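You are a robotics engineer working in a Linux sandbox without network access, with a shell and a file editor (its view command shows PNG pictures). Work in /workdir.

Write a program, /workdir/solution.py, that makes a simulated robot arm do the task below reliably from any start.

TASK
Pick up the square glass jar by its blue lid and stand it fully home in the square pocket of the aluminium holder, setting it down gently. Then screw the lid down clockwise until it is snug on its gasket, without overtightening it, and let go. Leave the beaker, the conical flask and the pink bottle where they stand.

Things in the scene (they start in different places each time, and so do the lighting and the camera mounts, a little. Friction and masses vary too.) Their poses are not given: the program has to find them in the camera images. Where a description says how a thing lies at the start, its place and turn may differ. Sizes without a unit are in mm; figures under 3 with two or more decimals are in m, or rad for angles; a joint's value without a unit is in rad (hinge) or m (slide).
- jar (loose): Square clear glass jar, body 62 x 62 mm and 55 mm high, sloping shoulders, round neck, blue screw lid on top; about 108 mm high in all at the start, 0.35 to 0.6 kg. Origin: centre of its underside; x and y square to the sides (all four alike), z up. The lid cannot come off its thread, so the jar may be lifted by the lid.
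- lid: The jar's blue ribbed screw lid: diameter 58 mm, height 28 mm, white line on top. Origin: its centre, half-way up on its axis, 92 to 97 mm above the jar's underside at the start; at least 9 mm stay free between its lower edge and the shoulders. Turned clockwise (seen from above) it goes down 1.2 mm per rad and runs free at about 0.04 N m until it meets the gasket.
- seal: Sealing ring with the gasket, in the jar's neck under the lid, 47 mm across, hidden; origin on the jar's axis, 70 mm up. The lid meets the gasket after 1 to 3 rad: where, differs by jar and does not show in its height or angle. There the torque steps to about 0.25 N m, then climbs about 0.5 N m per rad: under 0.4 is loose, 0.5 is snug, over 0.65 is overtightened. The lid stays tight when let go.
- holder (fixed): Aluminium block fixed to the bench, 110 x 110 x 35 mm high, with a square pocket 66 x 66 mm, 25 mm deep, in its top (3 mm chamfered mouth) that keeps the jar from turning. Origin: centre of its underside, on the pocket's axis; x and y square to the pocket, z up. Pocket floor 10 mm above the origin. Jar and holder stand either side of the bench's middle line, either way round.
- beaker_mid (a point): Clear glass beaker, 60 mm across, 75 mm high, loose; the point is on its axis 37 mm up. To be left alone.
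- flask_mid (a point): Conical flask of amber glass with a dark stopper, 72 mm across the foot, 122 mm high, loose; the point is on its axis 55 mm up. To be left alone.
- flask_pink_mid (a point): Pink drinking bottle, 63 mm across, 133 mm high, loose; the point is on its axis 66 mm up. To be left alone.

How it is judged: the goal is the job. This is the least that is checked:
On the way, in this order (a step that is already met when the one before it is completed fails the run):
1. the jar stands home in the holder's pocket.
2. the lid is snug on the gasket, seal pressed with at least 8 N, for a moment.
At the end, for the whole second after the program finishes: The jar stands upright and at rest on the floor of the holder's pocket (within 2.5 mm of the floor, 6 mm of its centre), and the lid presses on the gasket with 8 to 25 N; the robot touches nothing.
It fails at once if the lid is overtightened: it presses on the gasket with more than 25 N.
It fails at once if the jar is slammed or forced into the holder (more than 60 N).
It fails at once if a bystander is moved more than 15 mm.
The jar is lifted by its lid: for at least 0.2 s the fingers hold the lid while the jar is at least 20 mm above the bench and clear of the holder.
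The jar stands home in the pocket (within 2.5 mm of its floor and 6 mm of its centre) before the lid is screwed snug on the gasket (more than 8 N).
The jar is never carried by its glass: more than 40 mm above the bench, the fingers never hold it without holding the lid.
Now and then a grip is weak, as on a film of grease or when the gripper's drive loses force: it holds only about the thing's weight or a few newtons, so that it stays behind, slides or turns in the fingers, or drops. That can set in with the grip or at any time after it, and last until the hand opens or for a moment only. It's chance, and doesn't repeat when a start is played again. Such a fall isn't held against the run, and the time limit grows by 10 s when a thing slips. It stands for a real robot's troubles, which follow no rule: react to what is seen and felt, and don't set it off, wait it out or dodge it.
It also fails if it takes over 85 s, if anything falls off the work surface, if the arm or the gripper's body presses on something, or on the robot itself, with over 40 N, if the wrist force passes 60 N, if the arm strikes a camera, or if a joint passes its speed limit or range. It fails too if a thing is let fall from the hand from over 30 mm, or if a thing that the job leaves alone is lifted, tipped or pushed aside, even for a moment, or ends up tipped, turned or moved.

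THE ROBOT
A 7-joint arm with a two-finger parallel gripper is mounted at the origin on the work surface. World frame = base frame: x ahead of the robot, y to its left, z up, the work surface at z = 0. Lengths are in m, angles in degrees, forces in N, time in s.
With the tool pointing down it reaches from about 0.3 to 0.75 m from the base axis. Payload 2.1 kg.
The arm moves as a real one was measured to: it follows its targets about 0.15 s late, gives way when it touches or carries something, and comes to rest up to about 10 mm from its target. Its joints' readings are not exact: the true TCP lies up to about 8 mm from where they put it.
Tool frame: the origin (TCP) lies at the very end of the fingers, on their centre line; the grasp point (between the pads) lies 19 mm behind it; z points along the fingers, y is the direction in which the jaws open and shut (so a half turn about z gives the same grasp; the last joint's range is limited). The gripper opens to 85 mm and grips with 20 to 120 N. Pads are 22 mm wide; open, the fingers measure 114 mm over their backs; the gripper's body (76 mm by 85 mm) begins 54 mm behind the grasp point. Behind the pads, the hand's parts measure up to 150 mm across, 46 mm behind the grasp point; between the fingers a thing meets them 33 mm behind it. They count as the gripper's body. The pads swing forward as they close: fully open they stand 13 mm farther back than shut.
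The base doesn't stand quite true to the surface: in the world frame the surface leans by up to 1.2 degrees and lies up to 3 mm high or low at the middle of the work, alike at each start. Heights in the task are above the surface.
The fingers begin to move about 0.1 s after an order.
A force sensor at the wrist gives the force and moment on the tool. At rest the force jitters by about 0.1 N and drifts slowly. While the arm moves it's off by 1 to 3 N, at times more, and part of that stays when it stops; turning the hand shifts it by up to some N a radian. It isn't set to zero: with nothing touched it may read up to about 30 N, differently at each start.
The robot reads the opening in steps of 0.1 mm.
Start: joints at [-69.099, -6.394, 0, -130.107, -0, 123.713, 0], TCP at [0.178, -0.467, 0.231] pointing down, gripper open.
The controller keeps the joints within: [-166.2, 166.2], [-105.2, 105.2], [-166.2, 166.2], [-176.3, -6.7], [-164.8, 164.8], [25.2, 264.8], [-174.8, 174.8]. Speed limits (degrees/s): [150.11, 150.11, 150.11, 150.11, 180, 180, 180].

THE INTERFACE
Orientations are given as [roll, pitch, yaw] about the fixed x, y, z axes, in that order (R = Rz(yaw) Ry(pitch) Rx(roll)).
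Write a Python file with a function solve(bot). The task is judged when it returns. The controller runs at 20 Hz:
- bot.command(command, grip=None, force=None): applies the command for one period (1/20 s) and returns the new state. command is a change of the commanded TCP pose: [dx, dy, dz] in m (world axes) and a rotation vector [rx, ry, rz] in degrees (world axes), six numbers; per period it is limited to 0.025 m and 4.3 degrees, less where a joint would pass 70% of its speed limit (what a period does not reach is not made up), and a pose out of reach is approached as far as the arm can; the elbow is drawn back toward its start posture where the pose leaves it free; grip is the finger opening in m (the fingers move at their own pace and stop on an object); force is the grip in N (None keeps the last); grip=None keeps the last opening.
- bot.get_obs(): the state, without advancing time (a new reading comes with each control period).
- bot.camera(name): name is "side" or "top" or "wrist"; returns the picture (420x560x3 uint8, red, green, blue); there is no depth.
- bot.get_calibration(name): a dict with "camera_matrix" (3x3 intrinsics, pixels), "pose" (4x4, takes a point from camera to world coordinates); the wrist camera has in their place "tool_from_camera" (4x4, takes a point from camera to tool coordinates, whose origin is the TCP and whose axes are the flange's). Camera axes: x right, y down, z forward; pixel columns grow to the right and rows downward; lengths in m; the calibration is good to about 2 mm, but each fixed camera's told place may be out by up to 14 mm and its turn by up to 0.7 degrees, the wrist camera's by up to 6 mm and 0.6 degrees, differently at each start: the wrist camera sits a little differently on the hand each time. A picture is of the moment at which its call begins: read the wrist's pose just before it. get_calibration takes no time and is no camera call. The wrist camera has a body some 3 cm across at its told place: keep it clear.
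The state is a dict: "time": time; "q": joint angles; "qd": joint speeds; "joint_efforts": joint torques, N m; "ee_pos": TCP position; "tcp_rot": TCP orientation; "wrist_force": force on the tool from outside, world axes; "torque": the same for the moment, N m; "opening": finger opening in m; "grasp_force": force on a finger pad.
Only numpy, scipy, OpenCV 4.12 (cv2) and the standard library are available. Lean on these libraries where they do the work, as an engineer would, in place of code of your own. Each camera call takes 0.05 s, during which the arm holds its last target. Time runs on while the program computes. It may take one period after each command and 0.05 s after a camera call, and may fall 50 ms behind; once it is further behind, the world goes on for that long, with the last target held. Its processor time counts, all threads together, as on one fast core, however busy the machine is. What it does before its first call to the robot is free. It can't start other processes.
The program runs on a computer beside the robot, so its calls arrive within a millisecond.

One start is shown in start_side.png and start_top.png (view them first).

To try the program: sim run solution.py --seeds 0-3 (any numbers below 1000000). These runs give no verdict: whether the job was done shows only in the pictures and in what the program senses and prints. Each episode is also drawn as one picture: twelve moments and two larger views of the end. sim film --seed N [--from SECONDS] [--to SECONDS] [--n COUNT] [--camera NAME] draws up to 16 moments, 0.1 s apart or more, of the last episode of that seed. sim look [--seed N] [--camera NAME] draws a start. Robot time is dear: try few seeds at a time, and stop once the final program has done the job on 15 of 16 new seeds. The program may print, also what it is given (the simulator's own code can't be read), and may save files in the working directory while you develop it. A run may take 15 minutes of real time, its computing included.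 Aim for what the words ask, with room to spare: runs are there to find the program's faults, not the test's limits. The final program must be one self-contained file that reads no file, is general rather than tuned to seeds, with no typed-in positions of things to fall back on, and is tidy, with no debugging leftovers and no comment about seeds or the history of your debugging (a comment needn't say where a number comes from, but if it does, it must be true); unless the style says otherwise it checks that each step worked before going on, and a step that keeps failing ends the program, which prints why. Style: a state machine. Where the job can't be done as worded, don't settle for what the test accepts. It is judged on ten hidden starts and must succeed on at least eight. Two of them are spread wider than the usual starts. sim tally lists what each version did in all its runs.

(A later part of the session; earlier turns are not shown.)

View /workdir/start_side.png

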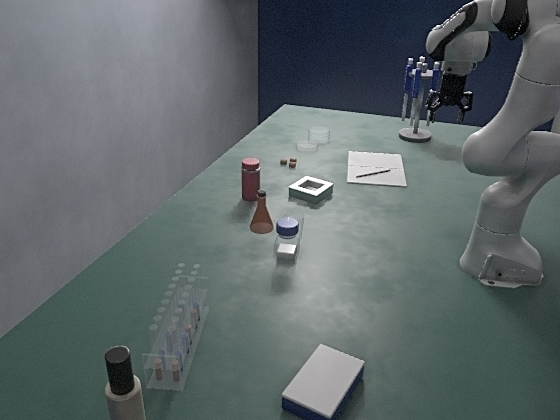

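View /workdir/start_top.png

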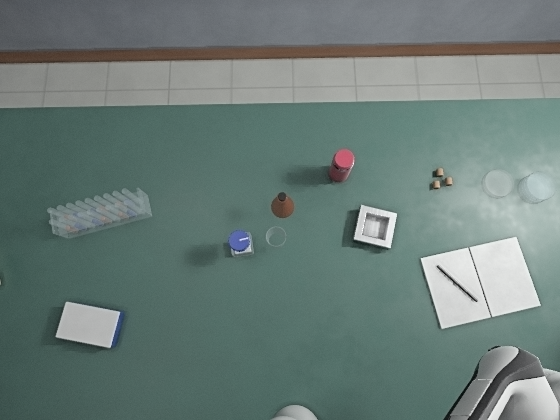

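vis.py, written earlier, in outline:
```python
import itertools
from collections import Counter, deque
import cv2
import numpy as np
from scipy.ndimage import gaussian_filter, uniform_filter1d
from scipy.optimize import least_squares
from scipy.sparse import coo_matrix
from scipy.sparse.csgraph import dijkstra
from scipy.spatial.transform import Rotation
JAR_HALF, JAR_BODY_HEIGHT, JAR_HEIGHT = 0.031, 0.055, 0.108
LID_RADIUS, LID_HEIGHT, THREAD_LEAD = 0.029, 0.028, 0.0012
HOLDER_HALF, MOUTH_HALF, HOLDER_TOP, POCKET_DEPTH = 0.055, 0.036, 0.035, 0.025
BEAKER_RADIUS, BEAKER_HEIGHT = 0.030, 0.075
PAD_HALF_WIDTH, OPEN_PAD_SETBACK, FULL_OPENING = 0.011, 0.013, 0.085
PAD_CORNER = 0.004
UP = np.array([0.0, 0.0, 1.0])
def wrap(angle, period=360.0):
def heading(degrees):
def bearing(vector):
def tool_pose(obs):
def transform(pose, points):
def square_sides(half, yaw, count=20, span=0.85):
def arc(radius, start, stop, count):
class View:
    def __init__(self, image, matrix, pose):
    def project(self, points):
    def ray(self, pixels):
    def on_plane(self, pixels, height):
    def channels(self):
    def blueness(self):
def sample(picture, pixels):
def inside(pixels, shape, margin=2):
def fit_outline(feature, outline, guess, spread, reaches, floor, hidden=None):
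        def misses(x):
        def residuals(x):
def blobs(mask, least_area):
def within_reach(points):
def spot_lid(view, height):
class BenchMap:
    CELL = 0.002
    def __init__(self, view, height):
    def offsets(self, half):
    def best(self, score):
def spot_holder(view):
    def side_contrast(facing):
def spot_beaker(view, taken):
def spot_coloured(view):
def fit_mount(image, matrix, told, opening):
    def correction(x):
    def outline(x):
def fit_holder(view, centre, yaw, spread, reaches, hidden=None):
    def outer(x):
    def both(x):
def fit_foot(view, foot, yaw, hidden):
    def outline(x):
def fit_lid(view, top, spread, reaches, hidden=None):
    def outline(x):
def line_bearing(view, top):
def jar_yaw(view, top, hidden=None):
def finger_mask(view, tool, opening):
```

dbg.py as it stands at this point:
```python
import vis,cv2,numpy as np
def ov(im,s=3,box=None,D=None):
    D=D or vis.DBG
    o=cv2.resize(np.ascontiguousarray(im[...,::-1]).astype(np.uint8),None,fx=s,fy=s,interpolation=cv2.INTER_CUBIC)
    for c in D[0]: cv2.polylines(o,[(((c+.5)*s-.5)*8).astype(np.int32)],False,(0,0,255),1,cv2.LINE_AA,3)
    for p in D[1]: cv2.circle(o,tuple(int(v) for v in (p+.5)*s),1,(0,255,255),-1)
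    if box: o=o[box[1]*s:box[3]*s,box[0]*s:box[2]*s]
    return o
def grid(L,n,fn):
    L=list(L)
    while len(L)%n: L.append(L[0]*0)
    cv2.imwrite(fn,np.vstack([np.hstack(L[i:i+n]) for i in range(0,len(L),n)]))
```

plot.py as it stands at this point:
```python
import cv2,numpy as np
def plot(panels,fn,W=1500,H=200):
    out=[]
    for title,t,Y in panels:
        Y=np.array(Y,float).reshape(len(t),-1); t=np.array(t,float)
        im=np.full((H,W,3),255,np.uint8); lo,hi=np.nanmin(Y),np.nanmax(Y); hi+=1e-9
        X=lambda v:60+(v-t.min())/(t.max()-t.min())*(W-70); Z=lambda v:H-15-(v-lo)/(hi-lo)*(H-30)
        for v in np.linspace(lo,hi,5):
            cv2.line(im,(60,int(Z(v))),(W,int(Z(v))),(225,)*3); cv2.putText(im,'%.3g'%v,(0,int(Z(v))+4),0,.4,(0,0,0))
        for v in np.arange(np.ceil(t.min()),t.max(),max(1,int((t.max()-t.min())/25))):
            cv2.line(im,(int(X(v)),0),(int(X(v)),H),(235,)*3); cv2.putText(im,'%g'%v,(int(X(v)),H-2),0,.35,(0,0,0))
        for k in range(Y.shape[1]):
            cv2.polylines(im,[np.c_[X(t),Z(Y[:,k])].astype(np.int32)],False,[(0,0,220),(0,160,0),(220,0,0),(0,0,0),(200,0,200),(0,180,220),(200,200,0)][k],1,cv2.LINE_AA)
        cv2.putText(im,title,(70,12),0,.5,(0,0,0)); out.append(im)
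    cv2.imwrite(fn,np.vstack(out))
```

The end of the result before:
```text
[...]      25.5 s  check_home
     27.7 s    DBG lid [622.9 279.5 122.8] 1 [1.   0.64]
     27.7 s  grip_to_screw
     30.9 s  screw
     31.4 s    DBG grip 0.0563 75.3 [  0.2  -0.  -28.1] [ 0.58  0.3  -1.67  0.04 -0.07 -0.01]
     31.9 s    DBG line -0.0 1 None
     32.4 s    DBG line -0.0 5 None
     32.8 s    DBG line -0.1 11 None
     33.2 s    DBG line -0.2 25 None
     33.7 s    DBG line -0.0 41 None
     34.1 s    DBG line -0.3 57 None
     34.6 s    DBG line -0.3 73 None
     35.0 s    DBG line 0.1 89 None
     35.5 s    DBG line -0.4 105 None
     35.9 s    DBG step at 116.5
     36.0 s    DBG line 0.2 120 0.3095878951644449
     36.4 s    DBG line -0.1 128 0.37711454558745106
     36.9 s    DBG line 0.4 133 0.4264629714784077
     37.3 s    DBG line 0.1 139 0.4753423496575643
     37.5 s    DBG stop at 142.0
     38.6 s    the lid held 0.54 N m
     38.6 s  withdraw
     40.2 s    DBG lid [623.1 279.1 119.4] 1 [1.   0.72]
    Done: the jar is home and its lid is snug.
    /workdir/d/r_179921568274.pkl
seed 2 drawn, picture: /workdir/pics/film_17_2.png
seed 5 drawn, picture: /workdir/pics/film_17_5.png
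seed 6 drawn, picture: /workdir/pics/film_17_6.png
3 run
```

```bash
cd /workdir; cat > t8.py <<'E'
from vis import *
from dbg import *
import vis,pickle,glob,time
np.set_printoptions(precision=1,suppress=True,linewidth=190)
L=[]
for f,ts,H,hy in (('d/r_179921567528.pkl',(16.2,18.4,19.0),(536.8,-248.4,27.5),52.8),('d/r_179921567862.pkl',(19.6,22.1,22.9),(555.6,319.4,41.2),75.6),('d/r_179921568274.pkl',(20.2,22.5,23.4),(619.2,280.8,38.6),53.6)):
    C,log,pics=pickle.load(open(f,'rb'));W=[p for p in pics if p[0]=='wrist'];K=C['wrist']['camera_matrix']
    m,s=fit_mount(np.mean([w[2] for w in W[:3]],0),K,C['wrist']['tool_from_camera'],.0854);H=np.array(H)/1e3
    for t in ts:
        _,o,im=min(W,key=lambda p:abs(p[1]['time']-t));T=tool_pose(o);v=View(im,K,T@m);print(o['time'],o['ee_pos']*1e3,o['tcp_rot'])
        D=[np.concatenate([v.project(H+square_sides(h,hy,span=1))[:,k] for h in (.055,.036) for k in (slice(0,4),slice(16,20))]),[]]
        L.append(ov(im,3,(170,70,410,270),D))
    if hy==75.6: im=pics[0][2]; print(im[186:192,296:304].mean((0,1)),im[200:205,260:265].mean((0,1)))
grid(L,3,'m.png')
E
python3 t8.py
```

View /workdir/m.png

```text
16.225 [ 536.  -254.   122.3] [-179.8    0.3   25. ]
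18.275 [ 533.7 -250.   113.4] [179.7  -0.3  26.7]
18.875 [ 535.4 -250.5  112.5] [179.7  -0.4  26.8]
19.6333 [561.8 318.4 136. ] [-179.6    0.   138. ]
22.1833 [555.8 319.3 120.2] [179.7   0.1 137.9]
22.4833 [556.6 320.2 119.8] [179.7   0.1 137.9]
[91.9 76.9 66. ] [ 97.2 124.  118.2]
20.2 [627.6 277.6 133.5] [-179.9    0.7   88.8]
22.5 [619.2 280.2 120.1] [179.7  -0.2  87.9]
23.1 [622.7 281.8 119. ] [179.6  -0.3  87.8]
```

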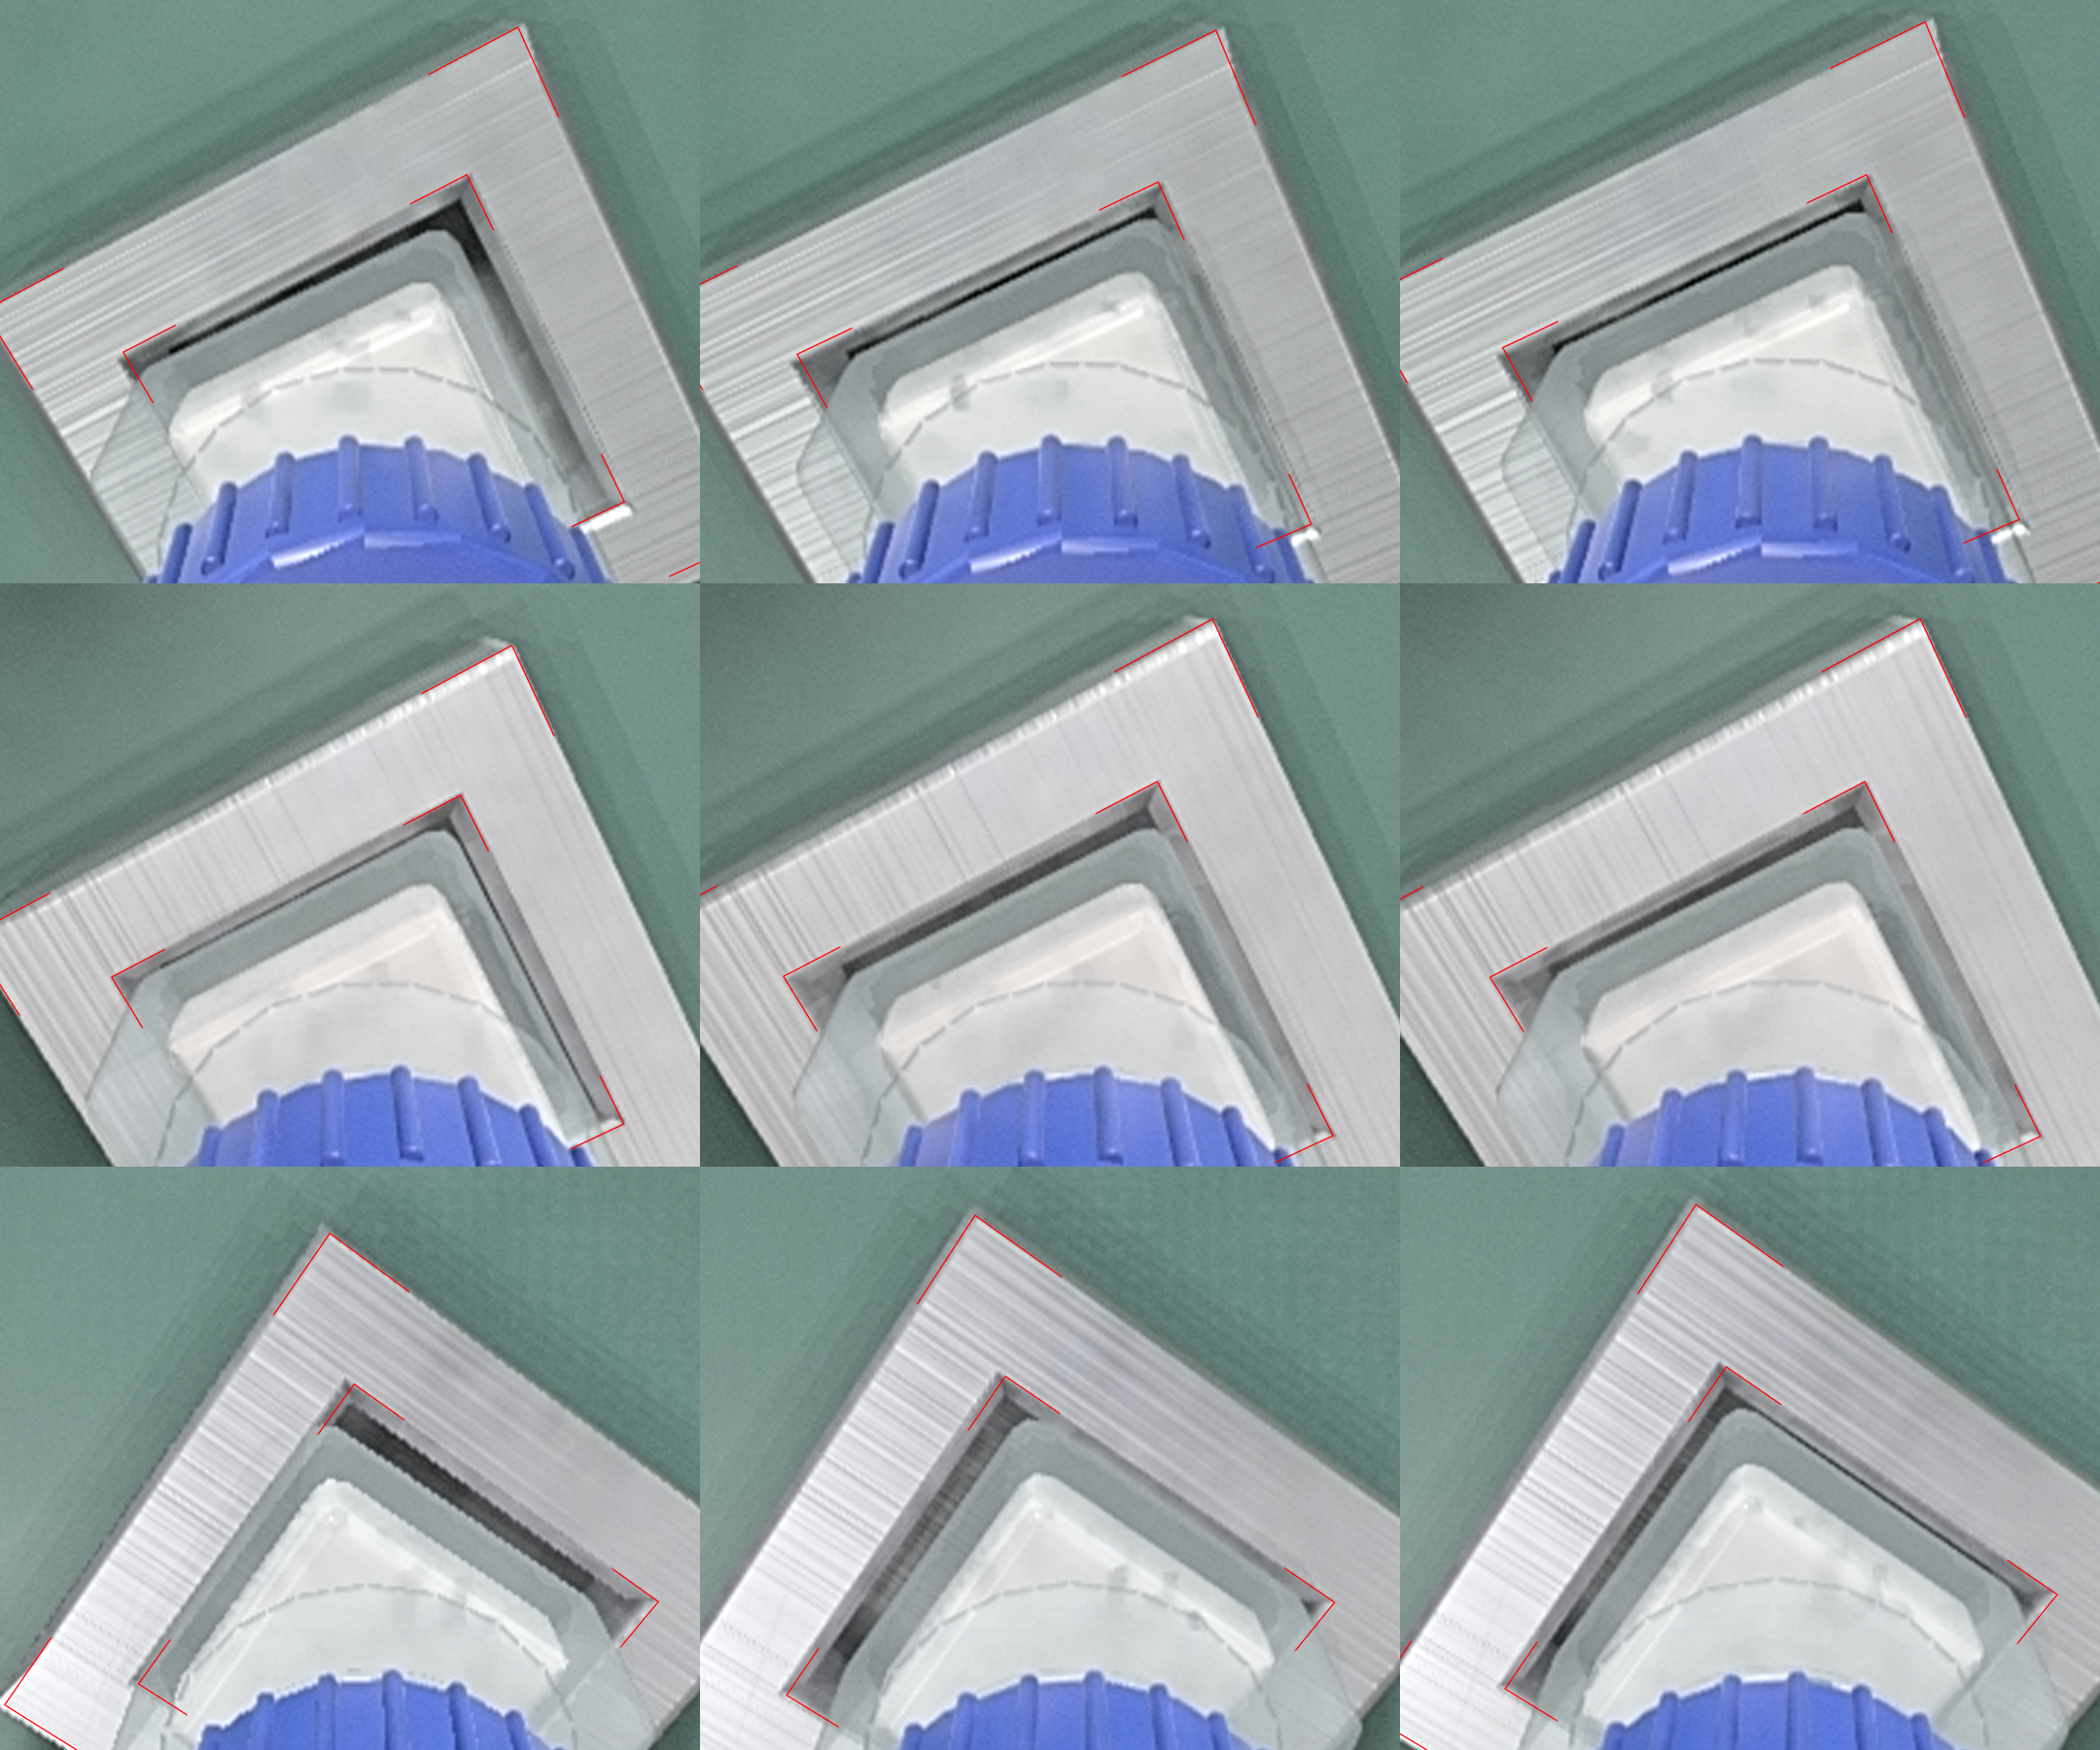

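```bash
cd /workdir; cat > t9.py <<'E'
from vis import *
import pickle
np.set_printoptions(precision=1,suppress=True,linewidth=190)
for f,t0 in (('d/r_179921567528.pkl',14.4),('d/r_179921567862.pkl',17.8),('d/r_179921568274.pkl',18.4)):
    C,log,pics=pickle.load(open(f,'rb'));W=[p for p in pics if p[0]=='wrist' and p[1]['opening']<.06 and p[1]['time']<t0+6]
    ref=min(W,key=lambda p:abs(p[1]['time']-t0))[2]
    g=lambda im:cv2.resize(np.clip(im[...,1].astype(np.float32),170,255),None,fx=4,fy=4,interpolation=cv2.INTER_CUBIC)
    m=(ref[...,0]>185); m[245:]=0; m[:,:200]=0;m[:,370:]=0; r,c=np.nonzero(m); print(f)
    for _,o,im in W:
        pale=lambda a:((a[...,1].astype(float)-a[...,0]>-1)&(a[...,0]>190)).astype(np.float32)
        A=pale(ref)[r.min()-5:235,c.min()-5:c.max()+5]; B=pale(im)[r.min()-15:245,c.min()-15:c.max()+15]
        z=lambda a:cv2.resize(a,None,fx=4,fy=4)
        s=cv2.minMaxLoc(cv2.matchTemplate(z(B),z(A),cv2.TM_CCOEFF_NORMED))
        print(' %.1f'%o['time'],(np.array(s[3])/4-10)/1.95,round(s[1],2),o['tcp_rot'],o['ee_pos'][2]*1e3)
E
python3 t9.py
```

```text
d/r_179921567528.pkl
Traceback (most recent call last):
  File "/workdir/t9.py", line 13, in <module>
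    s=cv2.minMaxLoc(cv2.matchTemplate(z(B),z(A),cv2.TM_CCOEFF_NORMED))
                                      ~^^^
  File "/workdir/t9.py", line 12, in <lambda>
    z=lambda a:cv2.resize(a,None,fx=4,fy=4)
               ~~~~~~~~~~^^^^^^^^^^^^^^^^^^
cv2.error: OpenCV(4.12.0) /io/opencv/modules/imgproc/src/resize.cpp:4208: error: (-215:Assertion failed) !ssize.empty() in function 'resize'
```

```bash
cd /workdir; cat > t9.py <<'E'
from vis import *
from dbg import *
import pickle
L=[]
for f,ts in (('d/r_179921567528.pkl',(12,14.4,16.2,17.9,18.3)),('d/r_179921567862.pkl',(14.1,17.8,19.6,21.5,22.2)),('d/r_179921568274.pkl',(14,18.4,20.2,22.0,22.5))):
    C,log,pics=pickle.load(open(f,'rb'));W=[p for p in pics if p[0]=='wrist']
    for t in ts:
        _,o,im=min(W,key=lambda p:abs(p[1]['time']-t))
        a=cv2.resize(im[130:290,230:330,::-1],None,fx=4,fy=4,interpolation=cv2.INTER_CUBIC)
        a[::40,:]=(0,0,255);a[:,::40]=(0,0,255)
        cv2.putText(a,'%.1f %s'%(o['time'],np.round(o['tcp_rot'][:2],1)),(5,20),0,.6,(0,0,0),2);L.append(a)
grid(L,5,'m.png')
E
python3 t9.py
```

View /workdir/m.png

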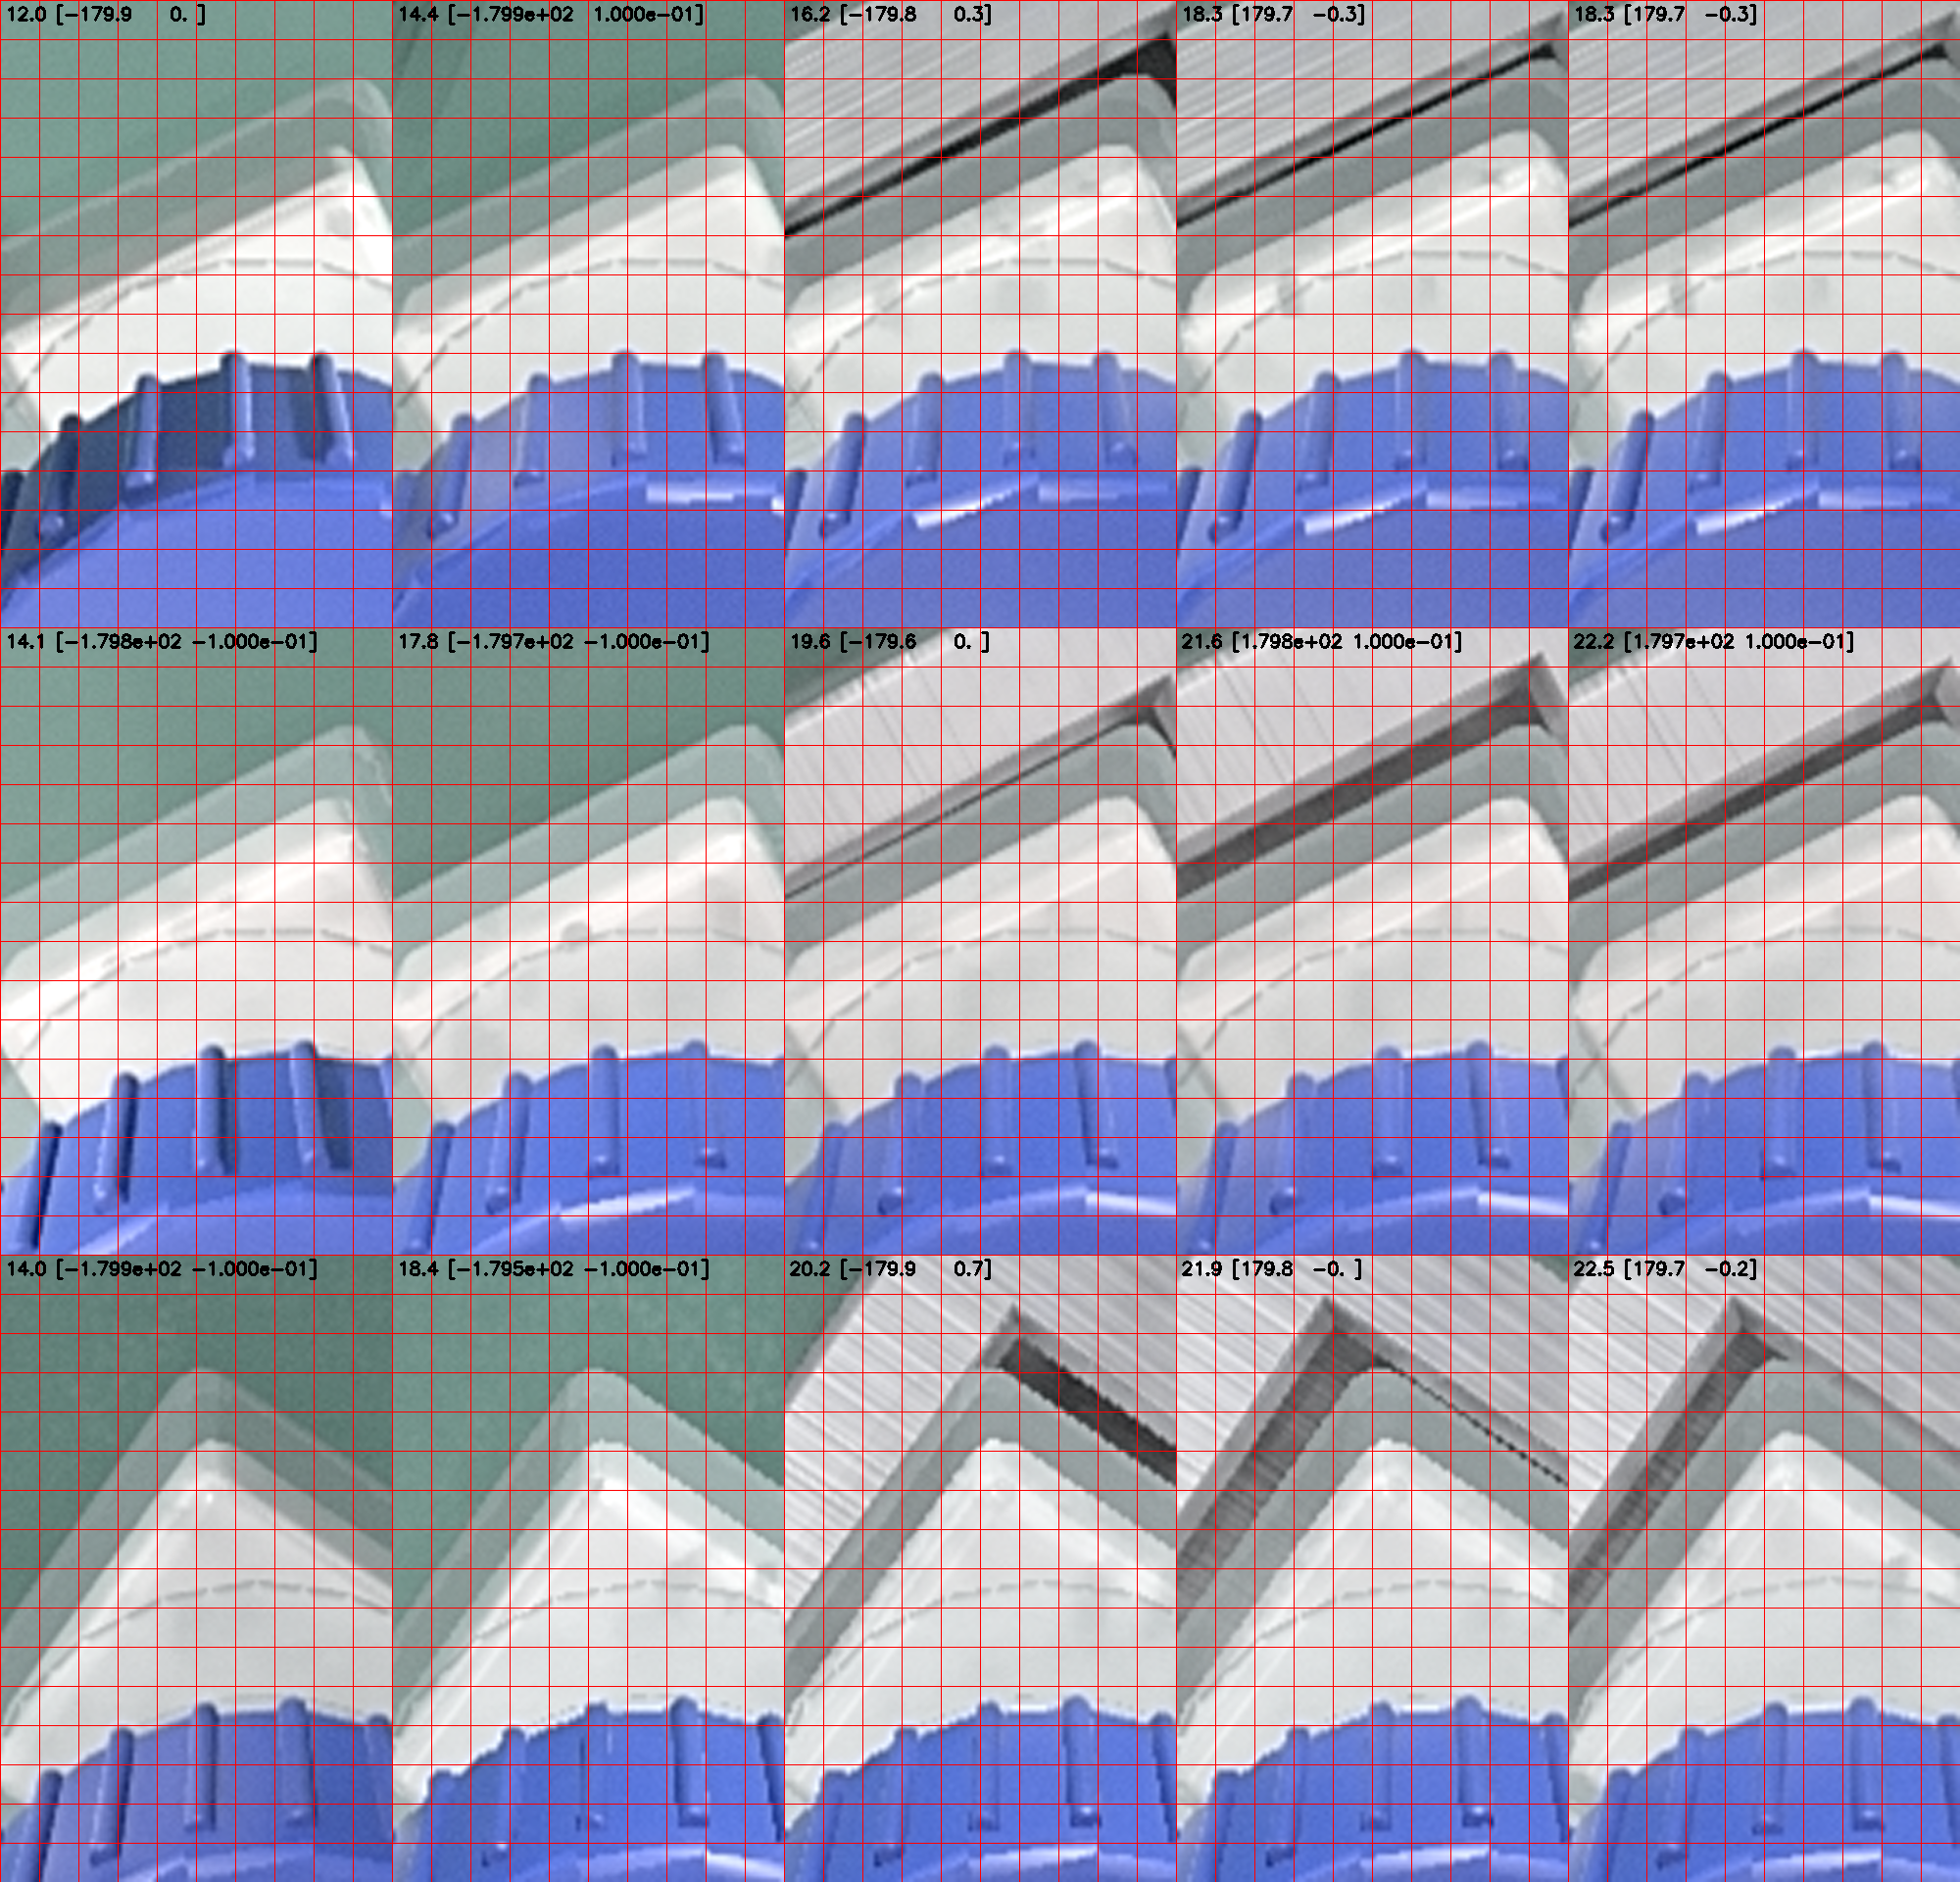

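```bash
cd /workdir; cat > t10.py <<'E'
from vis import *
from plot import plot
import pickle
P=[]
for f,t0,H,fh in (('d/r_179921567528.pkl',16,(536.8,-248.4,27.5),(2.2,-1,80.7)),('d/r_179921567862.pkl',19.4,(555.6,319.4,41.2),(.8,-.5,81)),('d/r_179921568274.pkl',20,(619.2,280.8,38.6),(.2,-1.5,80.5))):
    C,log,pics=pickle.load(open(f,'rb'));L=[l[2] for l in log if t0<l[2]['time']<t0+5]
    e=np.array([transform(tool_pose(o),np.array(fh)/1e3)*1e3-H for o in L]);t=[o['time'] for o in L];F=np.array([o['wrist_force'] for o in L])
    P+=[('xy, z/5, Fz',t,np.c_[e[:,:2],e[:,2]/5,F[:,2]-F[10,2]])]
plot(P,'p.png',H=330)
E
python3 t10.py
```

View /workdir/p.png

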